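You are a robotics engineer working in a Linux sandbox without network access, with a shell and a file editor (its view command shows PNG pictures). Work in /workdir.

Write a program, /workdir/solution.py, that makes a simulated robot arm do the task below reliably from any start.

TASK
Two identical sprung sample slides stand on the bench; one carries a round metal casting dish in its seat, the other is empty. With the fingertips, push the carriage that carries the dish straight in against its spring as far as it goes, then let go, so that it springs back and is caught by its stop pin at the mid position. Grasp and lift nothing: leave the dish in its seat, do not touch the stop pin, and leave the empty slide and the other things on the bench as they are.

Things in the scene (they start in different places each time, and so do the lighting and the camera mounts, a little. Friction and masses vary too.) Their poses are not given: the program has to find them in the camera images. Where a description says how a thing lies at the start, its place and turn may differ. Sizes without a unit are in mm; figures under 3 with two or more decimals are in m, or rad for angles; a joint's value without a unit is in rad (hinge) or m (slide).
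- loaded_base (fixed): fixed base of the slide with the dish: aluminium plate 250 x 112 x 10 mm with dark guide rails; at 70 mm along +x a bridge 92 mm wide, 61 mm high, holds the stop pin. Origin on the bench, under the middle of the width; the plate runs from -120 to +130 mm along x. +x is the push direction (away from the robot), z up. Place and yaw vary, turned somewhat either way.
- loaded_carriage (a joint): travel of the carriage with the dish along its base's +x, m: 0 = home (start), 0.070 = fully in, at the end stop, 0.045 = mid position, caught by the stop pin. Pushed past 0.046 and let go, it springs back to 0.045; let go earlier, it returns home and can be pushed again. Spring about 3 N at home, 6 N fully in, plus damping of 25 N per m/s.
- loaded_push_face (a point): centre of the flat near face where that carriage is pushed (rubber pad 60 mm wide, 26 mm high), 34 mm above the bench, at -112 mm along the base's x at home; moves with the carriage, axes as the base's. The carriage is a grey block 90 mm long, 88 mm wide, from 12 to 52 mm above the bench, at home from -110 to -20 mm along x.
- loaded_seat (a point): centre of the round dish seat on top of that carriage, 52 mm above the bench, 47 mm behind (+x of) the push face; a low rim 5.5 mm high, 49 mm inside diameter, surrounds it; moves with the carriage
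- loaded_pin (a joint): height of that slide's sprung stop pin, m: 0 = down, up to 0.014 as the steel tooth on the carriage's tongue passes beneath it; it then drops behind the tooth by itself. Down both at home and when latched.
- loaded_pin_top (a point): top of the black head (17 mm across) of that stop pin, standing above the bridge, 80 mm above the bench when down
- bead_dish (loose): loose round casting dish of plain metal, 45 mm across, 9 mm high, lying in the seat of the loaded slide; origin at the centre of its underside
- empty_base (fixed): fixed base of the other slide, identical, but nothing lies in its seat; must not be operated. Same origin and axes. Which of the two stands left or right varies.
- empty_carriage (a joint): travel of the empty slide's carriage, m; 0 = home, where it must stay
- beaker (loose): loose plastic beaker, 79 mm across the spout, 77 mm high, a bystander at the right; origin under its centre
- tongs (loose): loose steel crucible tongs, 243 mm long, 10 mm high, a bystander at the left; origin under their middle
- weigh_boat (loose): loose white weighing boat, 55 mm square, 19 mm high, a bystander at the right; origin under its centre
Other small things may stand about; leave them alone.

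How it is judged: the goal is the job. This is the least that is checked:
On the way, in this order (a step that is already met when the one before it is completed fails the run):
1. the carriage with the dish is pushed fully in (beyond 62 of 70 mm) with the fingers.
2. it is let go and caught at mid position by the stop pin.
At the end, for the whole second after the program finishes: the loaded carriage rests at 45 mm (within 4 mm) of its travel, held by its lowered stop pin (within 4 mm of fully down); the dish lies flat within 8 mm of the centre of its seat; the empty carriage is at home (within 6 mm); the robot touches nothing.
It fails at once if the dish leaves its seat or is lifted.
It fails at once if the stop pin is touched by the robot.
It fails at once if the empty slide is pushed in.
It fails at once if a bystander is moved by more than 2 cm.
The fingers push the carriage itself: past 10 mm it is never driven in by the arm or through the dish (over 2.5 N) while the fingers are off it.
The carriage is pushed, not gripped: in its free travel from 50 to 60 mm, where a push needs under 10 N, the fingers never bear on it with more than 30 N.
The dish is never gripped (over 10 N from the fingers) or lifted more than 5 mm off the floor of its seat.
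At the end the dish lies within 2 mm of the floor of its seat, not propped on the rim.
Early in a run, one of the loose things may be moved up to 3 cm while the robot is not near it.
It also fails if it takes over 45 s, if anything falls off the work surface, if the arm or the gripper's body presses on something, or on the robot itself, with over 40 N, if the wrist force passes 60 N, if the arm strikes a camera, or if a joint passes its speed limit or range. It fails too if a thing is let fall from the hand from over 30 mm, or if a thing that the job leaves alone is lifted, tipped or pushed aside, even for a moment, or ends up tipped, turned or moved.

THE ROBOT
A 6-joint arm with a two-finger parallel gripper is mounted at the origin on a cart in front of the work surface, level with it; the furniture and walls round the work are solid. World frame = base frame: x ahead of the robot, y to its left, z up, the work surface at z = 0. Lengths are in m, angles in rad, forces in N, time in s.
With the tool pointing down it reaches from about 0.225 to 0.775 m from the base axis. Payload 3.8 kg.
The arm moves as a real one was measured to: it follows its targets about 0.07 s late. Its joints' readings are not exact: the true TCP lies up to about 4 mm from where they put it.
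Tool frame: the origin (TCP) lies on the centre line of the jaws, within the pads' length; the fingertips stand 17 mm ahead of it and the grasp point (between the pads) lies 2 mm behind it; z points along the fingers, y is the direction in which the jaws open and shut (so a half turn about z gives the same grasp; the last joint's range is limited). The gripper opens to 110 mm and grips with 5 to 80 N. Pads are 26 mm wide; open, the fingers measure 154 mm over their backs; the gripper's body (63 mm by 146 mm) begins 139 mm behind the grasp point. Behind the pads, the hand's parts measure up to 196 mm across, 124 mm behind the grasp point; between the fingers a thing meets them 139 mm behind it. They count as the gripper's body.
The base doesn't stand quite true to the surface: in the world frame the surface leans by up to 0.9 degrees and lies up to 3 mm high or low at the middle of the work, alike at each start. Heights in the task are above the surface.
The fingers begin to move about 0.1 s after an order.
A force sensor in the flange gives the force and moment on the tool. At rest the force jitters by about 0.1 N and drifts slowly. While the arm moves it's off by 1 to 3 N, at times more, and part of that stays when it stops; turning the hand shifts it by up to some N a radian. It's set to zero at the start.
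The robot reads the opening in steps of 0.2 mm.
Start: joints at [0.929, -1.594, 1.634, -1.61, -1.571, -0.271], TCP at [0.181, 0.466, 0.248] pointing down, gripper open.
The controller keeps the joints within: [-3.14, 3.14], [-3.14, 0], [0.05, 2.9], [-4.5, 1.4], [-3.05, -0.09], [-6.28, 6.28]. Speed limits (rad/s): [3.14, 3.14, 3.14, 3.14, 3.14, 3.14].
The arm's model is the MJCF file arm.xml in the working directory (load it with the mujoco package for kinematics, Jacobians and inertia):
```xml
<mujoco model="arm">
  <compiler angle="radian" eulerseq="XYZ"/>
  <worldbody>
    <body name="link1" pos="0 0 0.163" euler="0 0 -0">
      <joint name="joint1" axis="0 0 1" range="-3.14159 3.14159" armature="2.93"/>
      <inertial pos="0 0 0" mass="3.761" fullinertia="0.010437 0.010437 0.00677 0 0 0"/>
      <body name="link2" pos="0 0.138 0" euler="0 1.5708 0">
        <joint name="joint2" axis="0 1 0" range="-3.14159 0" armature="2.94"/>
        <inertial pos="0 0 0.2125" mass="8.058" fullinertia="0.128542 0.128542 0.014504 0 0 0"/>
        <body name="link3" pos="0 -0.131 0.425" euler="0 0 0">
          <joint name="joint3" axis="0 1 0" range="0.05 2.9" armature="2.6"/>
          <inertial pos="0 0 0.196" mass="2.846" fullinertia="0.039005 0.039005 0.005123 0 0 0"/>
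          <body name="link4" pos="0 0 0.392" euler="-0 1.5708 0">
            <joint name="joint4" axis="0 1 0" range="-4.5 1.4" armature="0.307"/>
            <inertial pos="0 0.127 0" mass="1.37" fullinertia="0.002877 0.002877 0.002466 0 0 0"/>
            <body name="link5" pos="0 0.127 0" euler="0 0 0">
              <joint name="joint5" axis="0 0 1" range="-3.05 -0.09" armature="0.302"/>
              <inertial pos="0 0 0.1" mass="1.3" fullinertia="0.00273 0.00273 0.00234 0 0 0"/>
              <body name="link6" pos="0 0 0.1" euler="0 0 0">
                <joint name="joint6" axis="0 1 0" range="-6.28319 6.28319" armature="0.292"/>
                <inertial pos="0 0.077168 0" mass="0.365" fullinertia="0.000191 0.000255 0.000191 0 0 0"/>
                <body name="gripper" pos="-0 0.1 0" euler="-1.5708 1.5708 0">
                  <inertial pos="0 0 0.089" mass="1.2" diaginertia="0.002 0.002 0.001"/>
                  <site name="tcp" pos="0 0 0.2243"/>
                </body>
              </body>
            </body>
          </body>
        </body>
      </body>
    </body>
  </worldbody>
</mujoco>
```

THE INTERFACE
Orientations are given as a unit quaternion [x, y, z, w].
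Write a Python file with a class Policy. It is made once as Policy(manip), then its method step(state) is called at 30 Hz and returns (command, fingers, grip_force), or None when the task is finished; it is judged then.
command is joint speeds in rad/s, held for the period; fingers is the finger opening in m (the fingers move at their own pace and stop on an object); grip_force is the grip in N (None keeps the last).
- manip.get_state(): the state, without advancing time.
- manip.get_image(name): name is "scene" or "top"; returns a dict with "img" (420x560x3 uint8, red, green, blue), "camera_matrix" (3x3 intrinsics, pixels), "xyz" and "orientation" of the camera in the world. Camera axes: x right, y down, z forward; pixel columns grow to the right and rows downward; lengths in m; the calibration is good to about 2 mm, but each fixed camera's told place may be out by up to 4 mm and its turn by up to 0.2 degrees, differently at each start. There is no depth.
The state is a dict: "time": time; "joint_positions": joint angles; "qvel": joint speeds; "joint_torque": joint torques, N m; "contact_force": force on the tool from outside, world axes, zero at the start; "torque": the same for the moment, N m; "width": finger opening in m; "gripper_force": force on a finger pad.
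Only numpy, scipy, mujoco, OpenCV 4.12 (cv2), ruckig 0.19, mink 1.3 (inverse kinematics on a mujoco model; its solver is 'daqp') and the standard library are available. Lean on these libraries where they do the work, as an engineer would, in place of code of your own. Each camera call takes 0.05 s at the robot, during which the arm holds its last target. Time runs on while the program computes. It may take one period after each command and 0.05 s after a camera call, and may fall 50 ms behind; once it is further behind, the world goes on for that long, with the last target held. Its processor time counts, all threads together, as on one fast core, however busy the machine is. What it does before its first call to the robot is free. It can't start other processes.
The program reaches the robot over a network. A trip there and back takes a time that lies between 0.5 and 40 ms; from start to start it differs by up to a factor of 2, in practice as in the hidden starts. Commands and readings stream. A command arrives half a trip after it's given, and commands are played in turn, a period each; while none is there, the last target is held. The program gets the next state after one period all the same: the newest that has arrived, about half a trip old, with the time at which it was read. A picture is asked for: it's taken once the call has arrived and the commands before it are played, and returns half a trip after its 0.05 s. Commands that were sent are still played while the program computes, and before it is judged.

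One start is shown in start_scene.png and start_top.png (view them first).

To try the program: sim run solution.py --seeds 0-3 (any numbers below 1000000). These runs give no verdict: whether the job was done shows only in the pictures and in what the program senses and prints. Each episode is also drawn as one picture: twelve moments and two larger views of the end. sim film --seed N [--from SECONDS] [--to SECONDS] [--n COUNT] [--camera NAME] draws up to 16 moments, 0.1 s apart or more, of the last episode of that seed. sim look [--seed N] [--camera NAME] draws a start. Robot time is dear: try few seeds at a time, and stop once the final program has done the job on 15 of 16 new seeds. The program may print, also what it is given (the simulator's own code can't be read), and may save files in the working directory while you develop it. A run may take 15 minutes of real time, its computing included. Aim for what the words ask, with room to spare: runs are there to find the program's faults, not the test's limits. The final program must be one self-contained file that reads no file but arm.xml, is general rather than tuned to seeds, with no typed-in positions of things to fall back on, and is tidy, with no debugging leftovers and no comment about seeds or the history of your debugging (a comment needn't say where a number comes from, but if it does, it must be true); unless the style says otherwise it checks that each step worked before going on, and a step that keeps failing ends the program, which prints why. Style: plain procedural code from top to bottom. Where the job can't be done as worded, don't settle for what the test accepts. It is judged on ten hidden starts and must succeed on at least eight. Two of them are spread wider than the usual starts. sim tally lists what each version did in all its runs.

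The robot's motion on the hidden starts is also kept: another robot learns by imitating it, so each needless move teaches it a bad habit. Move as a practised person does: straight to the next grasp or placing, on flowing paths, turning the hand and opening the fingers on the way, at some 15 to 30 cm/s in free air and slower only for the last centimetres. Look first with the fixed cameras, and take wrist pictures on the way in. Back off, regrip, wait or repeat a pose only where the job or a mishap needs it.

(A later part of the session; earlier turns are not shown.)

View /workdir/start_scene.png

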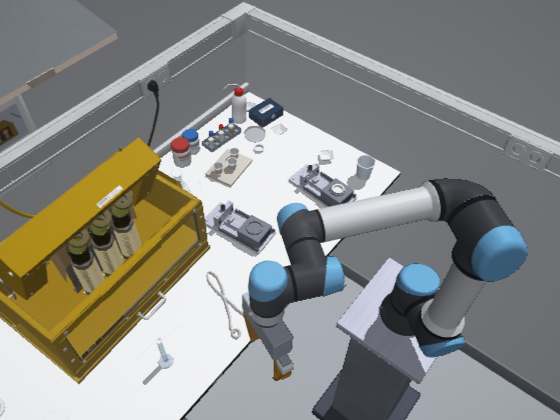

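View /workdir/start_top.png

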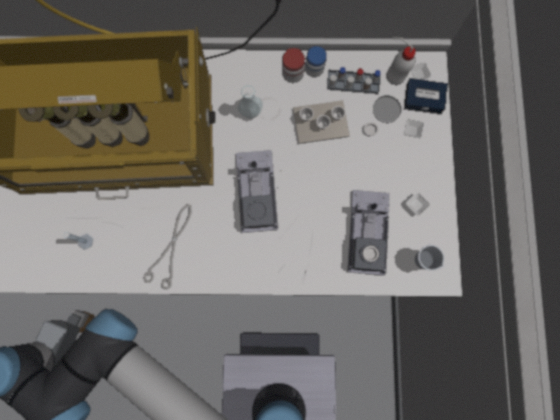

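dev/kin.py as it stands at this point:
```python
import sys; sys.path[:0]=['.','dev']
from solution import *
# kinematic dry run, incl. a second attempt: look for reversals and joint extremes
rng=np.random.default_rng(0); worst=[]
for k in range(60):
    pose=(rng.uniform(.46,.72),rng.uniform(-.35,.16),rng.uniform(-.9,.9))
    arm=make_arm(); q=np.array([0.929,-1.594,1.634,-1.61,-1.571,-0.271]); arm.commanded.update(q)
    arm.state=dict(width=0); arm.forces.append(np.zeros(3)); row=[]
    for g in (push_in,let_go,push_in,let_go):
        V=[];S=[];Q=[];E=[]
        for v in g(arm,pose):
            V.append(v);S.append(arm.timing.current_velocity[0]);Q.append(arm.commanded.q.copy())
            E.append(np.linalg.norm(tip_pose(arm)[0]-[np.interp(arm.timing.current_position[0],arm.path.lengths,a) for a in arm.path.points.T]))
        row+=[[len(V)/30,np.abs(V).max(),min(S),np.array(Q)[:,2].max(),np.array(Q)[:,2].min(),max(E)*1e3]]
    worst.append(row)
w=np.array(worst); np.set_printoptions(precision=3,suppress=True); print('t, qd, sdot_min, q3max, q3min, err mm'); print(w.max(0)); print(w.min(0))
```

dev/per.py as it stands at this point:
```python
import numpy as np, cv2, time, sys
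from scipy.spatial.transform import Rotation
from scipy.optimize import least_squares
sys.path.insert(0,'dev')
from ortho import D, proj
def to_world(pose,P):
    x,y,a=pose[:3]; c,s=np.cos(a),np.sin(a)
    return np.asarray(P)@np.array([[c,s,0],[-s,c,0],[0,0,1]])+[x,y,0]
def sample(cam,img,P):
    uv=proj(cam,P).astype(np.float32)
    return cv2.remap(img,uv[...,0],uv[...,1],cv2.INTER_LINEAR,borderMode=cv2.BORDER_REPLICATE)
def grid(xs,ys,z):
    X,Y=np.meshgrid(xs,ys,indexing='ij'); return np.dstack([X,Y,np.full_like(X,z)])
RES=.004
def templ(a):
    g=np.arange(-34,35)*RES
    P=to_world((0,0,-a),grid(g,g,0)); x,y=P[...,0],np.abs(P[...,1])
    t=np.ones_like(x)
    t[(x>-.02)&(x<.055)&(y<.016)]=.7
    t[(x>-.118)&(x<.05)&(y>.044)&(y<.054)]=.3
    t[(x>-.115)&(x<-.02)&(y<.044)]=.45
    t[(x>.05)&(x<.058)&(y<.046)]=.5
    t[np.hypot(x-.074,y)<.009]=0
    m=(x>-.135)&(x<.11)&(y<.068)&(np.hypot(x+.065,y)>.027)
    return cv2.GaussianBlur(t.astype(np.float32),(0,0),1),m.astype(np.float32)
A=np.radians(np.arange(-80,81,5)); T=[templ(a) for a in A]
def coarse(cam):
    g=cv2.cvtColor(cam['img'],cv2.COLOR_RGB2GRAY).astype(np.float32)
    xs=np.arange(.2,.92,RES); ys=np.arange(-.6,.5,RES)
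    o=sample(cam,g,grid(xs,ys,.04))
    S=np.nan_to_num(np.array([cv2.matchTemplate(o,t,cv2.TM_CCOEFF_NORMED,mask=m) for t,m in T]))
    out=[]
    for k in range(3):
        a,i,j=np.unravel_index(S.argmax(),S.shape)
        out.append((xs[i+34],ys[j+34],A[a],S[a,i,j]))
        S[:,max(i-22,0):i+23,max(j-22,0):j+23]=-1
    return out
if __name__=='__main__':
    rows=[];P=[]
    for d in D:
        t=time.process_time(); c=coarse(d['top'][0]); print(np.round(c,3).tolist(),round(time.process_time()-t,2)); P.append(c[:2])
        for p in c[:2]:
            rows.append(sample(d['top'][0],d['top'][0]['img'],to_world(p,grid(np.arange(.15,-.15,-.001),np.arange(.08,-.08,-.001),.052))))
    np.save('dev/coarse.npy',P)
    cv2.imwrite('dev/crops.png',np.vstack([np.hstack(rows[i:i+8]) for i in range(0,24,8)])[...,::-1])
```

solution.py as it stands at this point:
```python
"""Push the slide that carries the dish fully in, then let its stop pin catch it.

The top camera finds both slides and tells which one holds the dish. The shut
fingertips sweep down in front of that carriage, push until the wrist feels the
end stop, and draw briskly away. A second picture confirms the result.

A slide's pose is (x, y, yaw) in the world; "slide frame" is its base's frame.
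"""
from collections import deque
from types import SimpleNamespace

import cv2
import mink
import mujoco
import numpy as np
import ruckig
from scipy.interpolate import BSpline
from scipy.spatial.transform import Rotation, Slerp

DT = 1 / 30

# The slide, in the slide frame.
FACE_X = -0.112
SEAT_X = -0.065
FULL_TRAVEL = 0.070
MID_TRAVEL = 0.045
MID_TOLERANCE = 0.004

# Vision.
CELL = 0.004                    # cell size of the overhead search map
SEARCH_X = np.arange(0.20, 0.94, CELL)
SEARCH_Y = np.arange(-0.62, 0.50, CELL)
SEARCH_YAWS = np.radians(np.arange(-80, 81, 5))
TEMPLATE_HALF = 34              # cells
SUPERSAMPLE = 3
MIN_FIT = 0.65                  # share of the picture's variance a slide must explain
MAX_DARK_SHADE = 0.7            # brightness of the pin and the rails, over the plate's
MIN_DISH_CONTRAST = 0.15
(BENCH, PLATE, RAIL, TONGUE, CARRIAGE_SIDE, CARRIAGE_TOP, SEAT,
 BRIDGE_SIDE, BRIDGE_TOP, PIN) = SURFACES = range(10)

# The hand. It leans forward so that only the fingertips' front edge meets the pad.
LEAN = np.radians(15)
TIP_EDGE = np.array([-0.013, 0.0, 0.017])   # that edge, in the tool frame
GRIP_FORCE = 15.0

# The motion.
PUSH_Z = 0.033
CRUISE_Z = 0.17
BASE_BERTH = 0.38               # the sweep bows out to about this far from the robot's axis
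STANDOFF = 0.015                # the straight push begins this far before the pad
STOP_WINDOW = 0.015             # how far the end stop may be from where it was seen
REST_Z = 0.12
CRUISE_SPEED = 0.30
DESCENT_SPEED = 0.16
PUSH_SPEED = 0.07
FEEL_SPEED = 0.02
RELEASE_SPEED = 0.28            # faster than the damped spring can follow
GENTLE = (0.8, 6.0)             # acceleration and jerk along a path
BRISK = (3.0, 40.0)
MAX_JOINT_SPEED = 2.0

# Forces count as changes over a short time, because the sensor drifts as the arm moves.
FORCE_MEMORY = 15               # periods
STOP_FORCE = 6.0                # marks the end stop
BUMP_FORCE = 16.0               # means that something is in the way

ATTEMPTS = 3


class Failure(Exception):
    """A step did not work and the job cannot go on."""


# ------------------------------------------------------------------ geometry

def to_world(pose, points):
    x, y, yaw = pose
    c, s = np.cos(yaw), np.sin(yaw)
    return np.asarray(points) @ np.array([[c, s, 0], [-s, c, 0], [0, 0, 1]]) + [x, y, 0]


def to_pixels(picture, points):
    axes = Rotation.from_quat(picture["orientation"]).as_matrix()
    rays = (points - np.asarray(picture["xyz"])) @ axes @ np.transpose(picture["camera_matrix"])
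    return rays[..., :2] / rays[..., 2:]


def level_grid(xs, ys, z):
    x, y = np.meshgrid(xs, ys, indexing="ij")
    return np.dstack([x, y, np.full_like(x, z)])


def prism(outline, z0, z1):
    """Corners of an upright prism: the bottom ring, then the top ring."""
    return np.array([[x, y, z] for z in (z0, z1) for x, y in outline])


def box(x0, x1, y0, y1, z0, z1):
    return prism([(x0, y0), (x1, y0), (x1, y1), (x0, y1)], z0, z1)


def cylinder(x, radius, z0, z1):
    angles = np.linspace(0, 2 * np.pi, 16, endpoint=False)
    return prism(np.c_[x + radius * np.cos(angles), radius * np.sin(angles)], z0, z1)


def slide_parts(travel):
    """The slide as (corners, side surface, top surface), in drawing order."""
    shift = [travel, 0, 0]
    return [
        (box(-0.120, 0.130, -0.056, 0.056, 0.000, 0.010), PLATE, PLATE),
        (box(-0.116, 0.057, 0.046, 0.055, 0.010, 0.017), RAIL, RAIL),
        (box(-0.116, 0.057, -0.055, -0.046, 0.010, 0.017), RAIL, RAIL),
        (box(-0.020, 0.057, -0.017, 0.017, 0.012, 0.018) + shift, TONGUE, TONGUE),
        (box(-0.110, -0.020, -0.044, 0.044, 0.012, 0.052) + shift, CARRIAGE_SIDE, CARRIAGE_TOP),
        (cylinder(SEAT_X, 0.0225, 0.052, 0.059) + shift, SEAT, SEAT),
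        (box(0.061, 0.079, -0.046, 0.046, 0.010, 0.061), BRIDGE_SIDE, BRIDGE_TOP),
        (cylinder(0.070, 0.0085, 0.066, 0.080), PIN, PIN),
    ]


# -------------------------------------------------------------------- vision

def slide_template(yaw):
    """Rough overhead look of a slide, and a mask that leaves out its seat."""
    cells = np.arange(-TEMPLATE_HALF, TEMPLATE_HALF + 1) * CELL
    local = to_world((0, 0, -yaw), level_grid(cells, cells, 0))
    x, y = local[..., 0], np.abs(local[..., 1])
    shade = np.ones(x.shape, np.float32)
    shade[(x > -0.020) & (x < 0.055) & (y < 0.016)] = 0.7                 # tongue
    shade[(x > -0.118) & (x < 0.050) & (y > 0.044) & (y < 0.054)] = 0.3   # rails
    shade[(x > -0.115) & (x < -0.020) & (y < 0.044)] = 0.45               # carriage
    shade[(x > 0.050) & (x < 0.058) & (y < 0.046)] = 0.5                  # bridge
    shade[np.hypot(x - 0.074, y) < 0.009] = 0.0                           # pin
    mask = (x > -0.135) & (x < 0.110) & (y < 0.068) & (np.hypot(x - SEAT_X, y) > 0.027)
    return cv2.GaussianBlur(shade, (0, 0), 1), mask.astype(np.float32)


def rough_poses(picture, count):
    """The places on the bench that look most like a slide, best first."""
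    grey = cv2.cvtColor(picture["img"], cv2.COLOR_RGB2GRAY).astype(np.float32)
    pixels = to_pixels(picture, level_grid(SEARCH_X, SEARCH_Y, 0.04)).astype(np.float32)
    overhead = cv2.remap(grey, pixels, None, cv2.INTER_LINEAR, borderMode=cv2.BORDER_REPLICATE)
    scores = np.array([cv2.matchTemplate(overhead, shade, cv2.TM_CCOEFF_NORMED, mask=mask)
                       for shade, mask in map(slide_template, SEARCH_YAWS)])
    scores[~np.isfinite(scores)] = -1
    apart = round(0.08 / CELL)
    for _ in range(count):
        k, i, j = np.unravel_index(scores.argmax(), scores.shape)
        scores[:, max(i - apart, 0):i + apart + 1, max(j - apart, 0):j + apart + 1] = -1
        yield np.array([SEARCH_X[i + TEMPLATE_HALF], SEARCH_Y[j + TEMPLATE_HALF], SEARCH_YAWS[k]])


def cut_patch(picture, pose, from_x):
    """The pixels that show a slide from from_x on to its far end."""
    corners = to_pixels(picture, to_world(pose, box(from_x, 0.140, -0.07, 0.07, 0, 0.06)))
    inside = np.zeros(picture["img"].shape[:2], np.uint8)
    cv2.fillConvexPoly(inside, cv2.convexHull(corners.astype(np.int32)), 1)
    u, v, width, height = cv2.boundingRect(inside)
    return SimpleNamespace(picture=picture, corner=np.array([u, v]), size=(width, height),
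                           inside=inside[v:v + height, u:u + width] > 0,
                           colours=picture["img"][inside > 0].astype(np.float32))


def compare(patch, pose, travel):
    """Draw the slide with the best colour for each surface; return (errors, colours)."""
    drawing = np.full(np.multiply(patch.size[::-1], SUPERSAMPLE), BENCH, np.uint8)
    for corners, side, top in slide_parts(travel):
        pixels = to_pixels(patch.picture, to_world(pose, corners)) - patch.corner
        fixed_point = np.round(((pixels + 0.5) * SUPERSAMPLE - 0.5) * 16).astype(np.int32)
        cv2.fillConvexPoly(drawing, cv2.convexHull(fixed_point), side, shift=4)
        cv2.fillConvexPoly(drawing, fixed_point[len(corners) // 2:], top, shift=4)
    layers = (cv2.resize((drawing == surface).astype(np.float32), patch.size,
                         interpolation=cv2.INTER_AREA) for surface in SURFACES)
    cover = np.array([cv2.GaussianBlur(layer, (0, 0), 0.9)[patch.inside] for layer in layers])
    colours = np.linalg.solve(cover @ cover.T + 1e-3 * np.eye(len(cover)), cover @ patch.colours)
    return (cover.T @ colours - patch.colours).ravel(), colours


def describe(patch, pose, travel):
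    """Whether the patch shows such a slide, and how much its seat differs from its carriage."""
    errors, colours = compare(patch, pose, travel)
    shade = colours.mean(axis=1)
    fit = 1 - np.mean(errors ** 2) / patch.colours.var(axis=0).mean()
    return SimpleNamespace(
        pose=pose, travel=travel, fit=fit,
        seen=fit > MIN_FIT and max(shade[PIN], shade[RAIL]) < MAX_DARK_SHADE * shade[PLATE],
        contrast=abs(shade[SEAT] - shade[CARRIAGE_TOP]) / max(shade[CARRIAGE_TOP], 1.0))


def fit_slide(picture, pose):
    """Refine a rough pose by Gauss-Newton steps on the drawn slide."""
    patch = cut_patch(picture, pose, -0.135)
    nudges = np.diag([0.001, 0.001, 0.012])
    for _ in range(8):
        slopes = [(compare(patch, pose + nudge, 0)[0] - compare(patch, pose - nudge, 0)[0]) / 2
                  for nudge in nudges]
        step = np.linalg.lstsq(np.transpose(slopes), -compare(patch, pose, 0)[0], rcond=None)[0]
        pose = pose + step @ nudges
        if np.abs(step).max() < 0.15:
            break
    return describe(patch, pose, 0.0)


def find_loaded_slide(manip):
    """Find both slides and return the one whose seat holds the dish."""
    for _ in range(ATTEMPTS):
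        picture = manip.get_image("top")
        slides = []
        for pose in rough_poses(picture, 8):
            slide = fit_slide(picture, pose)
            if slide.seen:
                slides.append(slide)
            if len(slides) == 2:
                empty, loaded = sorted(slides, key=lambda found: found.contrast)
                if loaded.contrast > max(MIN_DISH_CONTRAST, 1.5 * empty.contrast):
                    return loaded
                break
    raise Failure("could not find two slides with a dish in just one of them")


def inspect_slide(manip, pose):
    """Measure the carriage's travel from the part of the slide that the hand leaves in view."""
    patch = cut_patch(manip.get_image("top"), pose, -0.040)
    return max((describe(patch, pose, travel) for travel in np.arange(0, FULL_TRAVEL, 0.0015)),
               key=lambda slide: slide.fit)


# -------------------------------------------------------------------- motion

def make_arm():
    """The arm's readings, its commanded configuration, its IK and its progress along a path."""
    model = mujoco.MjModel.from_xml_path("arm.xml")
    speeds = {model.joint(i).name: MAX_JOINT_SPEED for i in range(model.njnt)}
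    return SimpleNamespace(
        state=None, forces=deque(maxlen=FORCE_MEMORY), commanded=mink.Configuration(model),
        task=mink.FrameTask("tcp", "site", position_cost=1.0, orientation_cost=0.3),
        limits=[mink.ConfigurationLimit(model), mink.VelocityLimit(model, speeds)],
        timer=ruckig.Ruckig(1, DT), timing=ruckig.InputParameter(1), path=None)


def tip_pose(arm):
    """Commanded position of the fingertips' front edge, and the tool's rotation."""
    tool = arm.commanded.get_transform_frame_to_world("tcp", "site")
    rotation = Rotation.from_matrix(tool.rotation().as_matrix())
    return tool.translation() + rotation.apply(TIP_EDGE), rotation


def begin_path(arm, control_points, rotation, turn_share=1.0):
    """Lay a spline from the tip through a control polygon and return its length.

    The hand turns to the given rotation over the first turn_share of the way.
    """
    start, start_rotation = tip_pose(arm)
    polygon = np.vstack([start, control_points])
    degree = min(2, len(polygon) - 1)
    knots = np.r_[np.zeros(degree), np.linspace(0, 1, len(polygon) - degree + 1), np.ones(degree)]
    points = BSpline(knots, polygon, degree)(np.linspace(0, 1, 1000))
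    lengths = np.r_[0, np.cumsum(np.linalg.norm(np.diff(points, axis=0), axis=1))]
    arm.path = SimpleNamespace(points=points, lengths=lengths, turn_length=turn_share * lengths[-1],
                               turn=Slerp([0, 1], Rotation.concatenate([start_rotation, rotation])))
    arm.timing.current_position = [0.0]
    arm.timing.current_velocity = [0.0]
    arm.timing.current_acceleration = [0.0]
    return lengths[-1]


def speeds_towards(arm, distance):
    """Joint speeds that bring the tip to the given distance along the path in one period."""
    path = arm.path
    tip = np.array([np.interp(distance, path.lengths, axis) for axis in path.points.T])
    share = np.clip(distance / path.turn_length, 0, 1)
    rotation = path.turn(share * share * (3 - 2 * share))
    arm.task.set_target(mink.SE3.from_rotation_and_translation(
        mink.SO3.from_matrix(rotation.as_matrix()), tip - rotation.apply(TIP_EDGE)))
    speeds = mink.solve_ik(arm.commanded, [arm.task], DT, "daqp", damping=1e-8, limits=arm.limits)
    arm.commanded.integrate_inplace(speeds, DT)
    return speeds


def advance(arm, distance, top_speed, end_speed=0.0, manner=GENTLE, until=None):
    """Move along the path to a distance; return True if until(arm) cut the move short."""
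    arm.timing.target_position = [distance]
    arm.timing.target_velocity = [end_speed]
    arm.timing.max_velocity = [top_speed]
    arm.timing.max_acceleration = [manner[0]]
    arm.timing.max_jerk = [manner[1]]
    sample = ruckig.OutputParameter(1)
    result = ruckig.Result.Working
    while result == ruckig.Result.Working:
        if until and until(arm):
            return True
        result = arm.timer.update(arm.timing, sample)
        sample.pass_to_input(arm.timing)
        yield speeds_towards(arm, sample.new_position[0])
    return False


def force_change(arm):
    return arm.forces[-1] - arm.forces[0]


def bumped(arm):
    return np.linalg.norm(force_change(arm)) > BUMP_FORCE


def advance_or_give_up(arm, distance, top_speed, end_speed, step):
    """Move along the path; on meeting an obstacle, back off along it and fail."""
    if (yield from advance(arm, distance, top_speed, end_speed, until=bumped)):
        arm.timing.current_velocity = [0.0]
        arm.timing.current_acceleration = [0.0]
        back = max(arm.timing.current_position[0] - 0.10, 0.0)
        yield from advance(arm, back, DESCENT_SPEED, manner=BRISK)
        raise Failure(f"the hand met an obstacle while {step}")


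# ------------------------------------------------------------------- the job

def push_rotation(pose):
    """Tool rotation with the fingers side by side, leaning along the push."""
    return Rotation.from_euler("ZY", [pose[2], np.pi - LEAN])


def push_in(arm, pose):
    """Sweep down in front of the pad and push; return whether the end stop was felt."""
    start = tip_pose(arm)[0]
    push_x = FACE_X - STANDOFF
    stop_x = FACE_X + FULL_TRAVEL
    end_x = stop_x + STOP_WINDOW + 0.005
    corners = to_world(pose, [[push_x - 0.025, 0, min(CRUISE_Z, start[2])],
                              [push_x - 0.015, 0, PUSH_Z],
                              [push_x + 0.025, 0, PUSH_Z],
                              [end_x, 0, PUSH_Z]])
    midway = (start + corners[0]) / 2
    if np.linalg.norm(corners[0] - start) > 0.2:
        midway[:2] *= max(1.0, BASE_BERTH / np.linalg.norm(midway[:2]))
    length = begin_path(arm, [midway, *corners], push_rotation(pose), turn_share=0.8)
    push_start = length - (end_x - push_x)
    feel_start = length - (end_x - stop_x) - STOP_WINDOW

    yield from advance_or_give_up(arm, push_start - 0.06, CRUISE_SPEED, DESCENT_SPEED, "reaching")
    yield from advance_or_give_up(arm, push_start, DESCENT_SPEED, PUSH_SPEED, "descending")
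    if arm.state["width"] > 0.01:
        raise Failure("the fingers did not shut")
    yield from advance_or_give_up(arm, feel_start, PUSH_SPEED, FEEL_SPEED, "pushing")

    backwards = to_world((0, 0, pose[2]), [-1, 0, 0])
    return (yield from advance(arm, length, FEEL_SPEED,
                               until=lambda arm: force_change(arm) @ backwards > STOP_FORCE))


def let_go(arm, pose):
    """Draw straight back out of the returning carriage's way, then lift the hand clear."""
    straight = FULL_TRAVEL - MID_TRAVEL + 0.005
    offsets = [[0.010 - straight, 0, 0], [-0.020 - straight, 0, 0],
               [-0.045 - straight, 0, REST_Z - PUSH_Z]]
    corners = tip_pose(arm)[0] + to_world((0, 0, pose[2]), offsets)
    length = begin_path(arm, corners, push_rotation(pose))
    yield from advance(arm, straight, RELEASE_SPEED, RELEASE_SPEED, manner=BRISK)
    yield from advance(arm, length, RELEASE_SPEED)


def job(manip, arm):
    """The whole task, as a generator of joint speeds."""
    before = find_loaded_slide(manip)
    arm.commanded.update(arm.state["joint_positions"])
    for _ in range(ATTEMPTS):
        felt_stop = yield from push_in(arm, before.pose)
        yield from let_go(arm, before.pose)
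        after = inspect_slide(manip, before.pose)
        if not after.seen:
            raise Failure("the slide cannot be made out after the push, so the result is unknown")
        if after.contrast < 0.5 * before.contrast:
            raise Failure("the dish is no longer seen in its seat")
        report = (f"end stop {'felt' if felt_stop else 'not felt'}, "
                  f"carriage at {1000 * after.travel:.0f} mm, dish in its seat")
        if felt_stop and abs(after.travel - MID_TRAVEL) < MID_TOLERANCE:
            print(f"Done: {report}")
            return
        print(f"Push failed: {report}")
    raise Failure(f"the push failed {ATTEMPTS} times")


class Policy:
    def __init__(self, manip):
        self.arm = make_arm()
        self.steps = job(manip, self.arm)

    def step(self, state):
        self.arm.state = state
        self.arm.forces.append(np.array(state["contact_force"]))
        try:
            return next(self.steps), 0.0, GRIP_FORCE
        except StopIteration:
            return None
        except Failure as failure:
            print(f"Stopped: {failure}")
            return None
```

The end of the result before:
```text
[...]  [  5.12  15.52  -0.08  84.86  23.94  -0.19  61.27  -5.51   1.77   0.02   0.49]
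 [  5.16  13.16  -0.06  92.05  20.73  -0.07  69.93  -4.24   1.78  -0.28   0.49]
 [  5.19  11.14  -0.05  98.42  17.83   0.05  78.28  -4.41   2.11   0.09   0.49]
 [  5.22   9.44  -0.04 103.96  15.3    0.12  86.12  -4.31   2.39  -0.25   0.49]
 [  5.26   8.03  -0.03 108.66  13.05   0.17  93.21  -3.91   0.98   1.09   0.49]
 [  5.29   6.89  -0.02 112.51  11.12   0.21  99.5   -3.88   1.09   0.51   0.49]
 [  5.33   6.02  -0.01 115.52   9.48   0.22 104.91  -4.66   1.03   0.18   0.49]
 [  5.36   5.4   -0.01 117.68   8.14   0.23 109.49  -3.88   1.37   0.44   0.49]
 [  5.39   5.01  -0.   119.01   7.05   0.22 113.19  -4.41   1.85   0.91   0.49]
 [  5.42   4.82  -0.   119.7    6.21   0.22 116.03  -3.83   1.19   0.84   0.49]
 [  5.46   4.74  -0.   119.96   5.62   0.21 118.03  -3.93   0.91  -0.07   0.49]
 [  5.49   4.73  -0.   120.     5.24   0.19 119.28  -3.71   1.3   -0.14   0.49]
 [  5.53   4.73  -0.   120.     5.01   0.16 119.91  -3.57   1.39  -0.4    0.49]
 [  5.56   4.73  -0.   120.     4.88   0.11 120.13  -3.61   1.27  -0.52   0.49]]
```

```bash
cd /workdir; cat > dev/post.py <<'E'
import sys,glob,pickle; sys.path[:0]=['.']
from solution import *
def ortho(p,pose,z=.052):
    uv=to_pixels(p,to_world(pose,level_grid(np.arange(.14,-.14,-.0007),np.arange(.07,-.07,-.0007),z))).astype(np.float32)
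    return cv2.remap(p['img'],uv,None,cv2.INTER_CUBIC)
def best(p,pose,fx,ts):
    pa=cut_patch(p,pose,fx); return max((describe(pa,pose,t) for t in ts),key=lambda s:s.fit)
rows=[]
for f in sorted(glob.glob('dev/run_*'))[int(sys.argv[1]):]:
    d=pickle.load(open(f,'rb'))
    class M: get_image=lambda s,n:d['pics'][0]
    pose=find_loaded_slide(M()).pose; a,b=d['pics'][0],d['pics'][-1]
    o=[best(a,pose,-.085,np.arange(-.008,.008,.0003)),best(b,pose,-.04,np.arange(.035,.055,.0003)),best(b,pose,-.135,np.arange(.035,.055,.0003))]
    A,B=ortho(a,pose),ortho(b,pose)
    # independent: shift of the carriage top + dish between the two pictures
    g=lambda I:cv2.cvtColor(I,cv2.COLOR_RGB2GRAY)
    r=cv2.matchTemplate(g(B),g(A)[245:340,55:145],cv2.TM_CCOEFF_NORMED); i,j=np.unravel_index(r.argmax(),r.shape)
    print(pose.round(3),[(round(s.travel*1e3,1),round(float(s.fit),2)) for s in o],'dish shift',round((245-i)*.7,1),round((55-j)*.7,1),round(float(r.max()),2))
    rows.append(np.vstack([A,B]))
while len(rows)>8 and len(rows)%8: rows.append(rows[0]*0)
cv2.imwrite('dev/crops.png',np.vstack([np.hstack(rows[i:i+8]) for i in range(0,len(rows),8)])[...,::-1])
E
python3 dev/post.py 0
```

View /workdir/dev/crops.png

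View /workdir/pics/film_17_5.png

```text
[ 0.6   -0.053 -0.311] [(np.float64(0.4), 0.95), (np.float64(44.9), 0.95), (np.float64(44.9), 0.63)] dish shift 44.1 0.0 0.99
[ 0.547 -0.277  0.3  ] [(np.float64(1.0), 0.95), (np.float64(44.6), 0.95), (np.float64(44.6), 0.8)] dish shift 44.1 0.0 1.0
[ 0.538 -0.008 -0.082] [(np.float64(0.1), 0.94), (np.float64(43.4), 0.94), (np.float64(45.2), 0.44)] dish shift 40.6 0.0 0.97
[ 0.5    0.09  -0.483] [(np.float64(2.2), 0.81), (np.float64(43.7), 0.83), (np.float64(43.7), 0.65)] dish shift 39.9 0.7 0.99
[ 0.573 -0.286 -0.401] [(np.float64(0.1), 0.93), (np.float64(41.9), 0.94), (np.float64(44.9), 0.54)] dish shift 39.2 0.0 0.98
```

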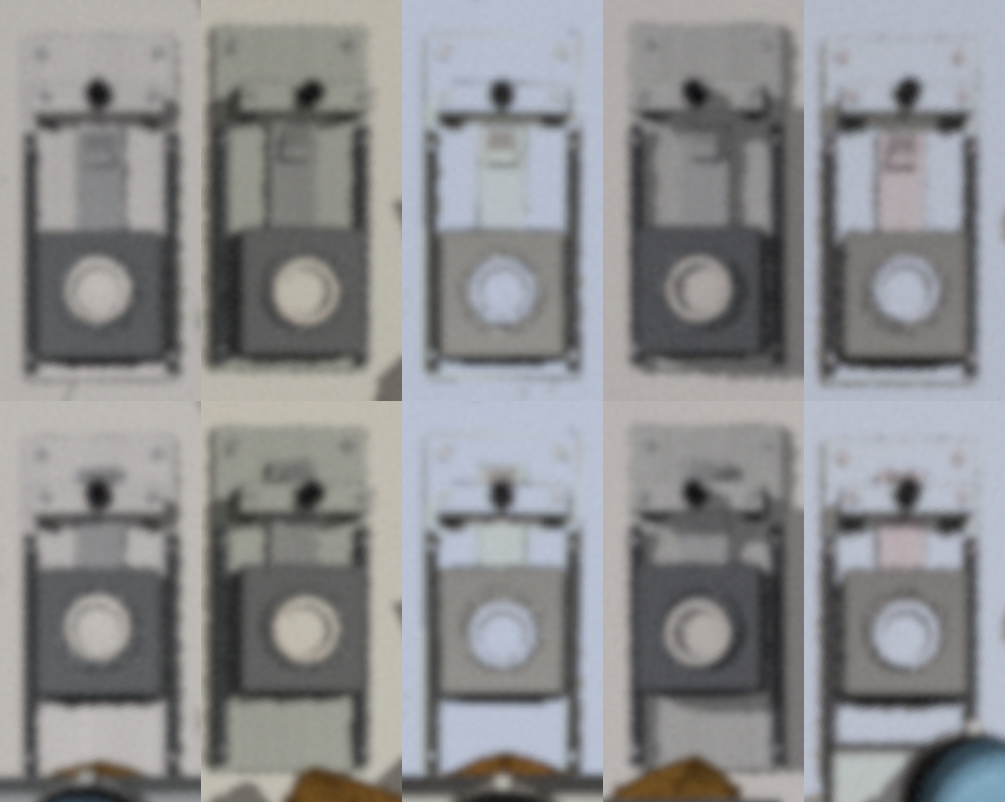

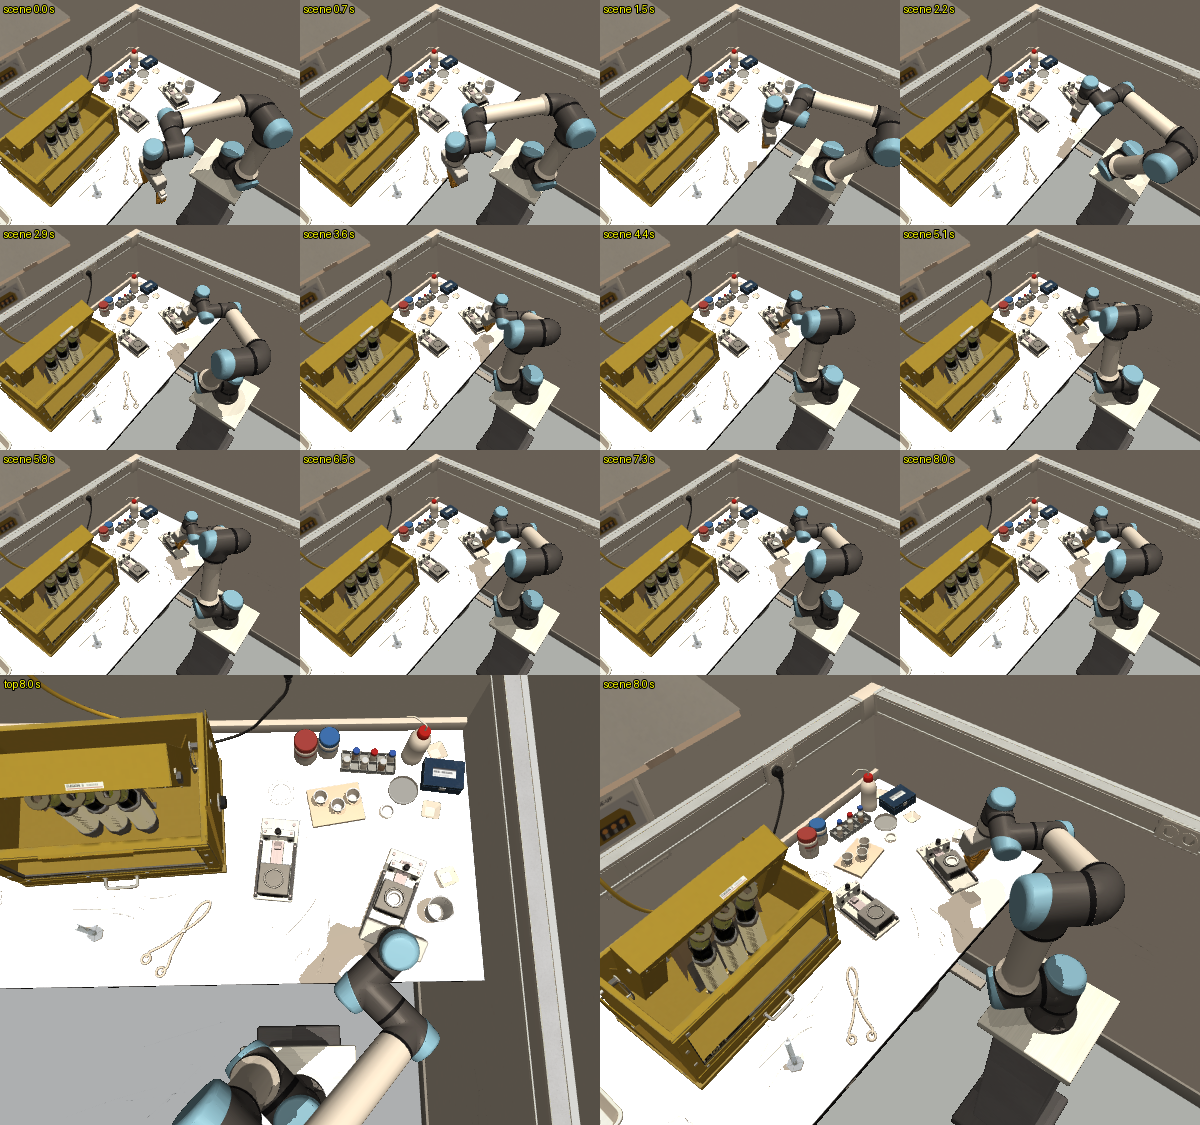

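```bash
cd /workdir; python3 - <<'E'
s=open('solution.py').read()
def rep(a,b):
    global s
    assert s.count(a)==1,a
    s=s.replace(a,b)
rep("end stop, and draw briskly away. A second picture confirms the result.","end stop, and draw back so that the spring returns the carriage to the pin.\nA second picture confirms the result.")
rep('''RELEASE_SPEED = 0.28            # faster than the damped spring can follow
GENTLE = (0.8, 6.0)             # acceleration and jerk along a path
BRISK = (3.0, 40.0)
''','''RELEASE_SPEED = 0.08            # a hard catch would throw the dish against its rim
LIFT_SPEED = 0.22
MAX_ACCELERATION = 0.8
MAX_JERK = 6.0
''')
rep(" manner=GENTLE,","")
rep(", manner=BRISK)\n        raise",")\n        raise")
rep("[manner[0]]","[MAX_ACCELERATION]");rep("[manner[1]]","[MAX_JERK]")
rep("Draw straight back out of the returning carriage's way, then lift the hand clear.","Draw straight back until the pin has the carriage, then lift the hand clear.")
rep("MID_TRAVEL + 0.005\n    offsets","MID_TRAVEL + 0.006\n    offsets")
rep('''RELEASE_SPEED, manner=BRISK)
    yield from advance(arm, length, RELEASE_SPEED)''','''RELEASE_SPEED)
    yield from advance(arm, length, LIFT_SPEED)''')
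rep("MID_TRAVEL = 0.045\n","MID_TRAVEL = 0.045\n")
open('solution.py','w').write(s)
E
python3 dev/kin.py; mkdir -p dev/old; mv dev/run_* dev/old; cat solution.py dev/tail.py > dev/t.py; sim run dev/t.py --seeds 5,2,10 | grep -v drawn; python3 dev/post.py 0
```

```text
t, qd, sdot_min, q3max, q3min, err mm
[[6.967 1.483 0.    2.623 1.634 0.195]
 [1.3   0.976 0.    2.513 2.391 0.135]
 [4.    0.887 0.    2.626 2.391 0.233]
 [1.3   0.976 0.    2.513 2.391 0.135]]
[[5.033 0.681 0.    1.717 1.404 0.081]
 [1.3   0.474 0.    1.451 1.363 0.051]
 [3.933 0.444 0.    1.513 1.363 0.051]
 [1.3   0.474 0.    1.451 1.363 0.051]]
seed 5: ran (8.35 s, 0.13 s of it while the program computed)
  peaks (forces smoothed over 0.04 s; joint_speed as a share of its limit): {'wrist_N': 19.43, 'joint_speed': 0.28}
  printed:
    Done: end stop felt, carriage at 44 mm, dish in its seat
seed 2: ran (7.41 s, 0.36 s of it while the program computed)
  peaks (forces smoothed over 0.04 s; joint_speed as a share of its limit): {'wrist_N': 19.36, 'joint_speed': 0.28}
  printed:
    Done: end stop felt, carriage at 44 mm, dish in its seat
seed 10: ran (7.7 s, 0.32 s of it while the program computed)
  peaks (forces smoothed over 0.04 s; joint_speed as a share of its limit): {'wrist_N': 19.11, 'joint_speed': 0.26}
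  printed:
    Done: end stop felt, carriage at 45 mm, dish in its seat
3 run
[ 0.56  -0.05  -0.595] [(np.float64(1.3), 0.96), (np.float64(44.6), 0.97), (np.float64(45.2), 0.59)] dish shift 43.4 -0.7 0.99
[ 0.582  0.04  -0.204] [(np.float64(0.4), 0.84), (np.float64(44.6), 0.84), (np.float64(45.2), 0.47)] dish shift 43.4 0.7 0.99
[ 0.573 -0.286 -0.401] [(np.float64(0.1), 0.93), (np.float64(44.0), 0.94), (np.float64(45.8), 0.55)] dish shift 42.7 0.0 0.99
```

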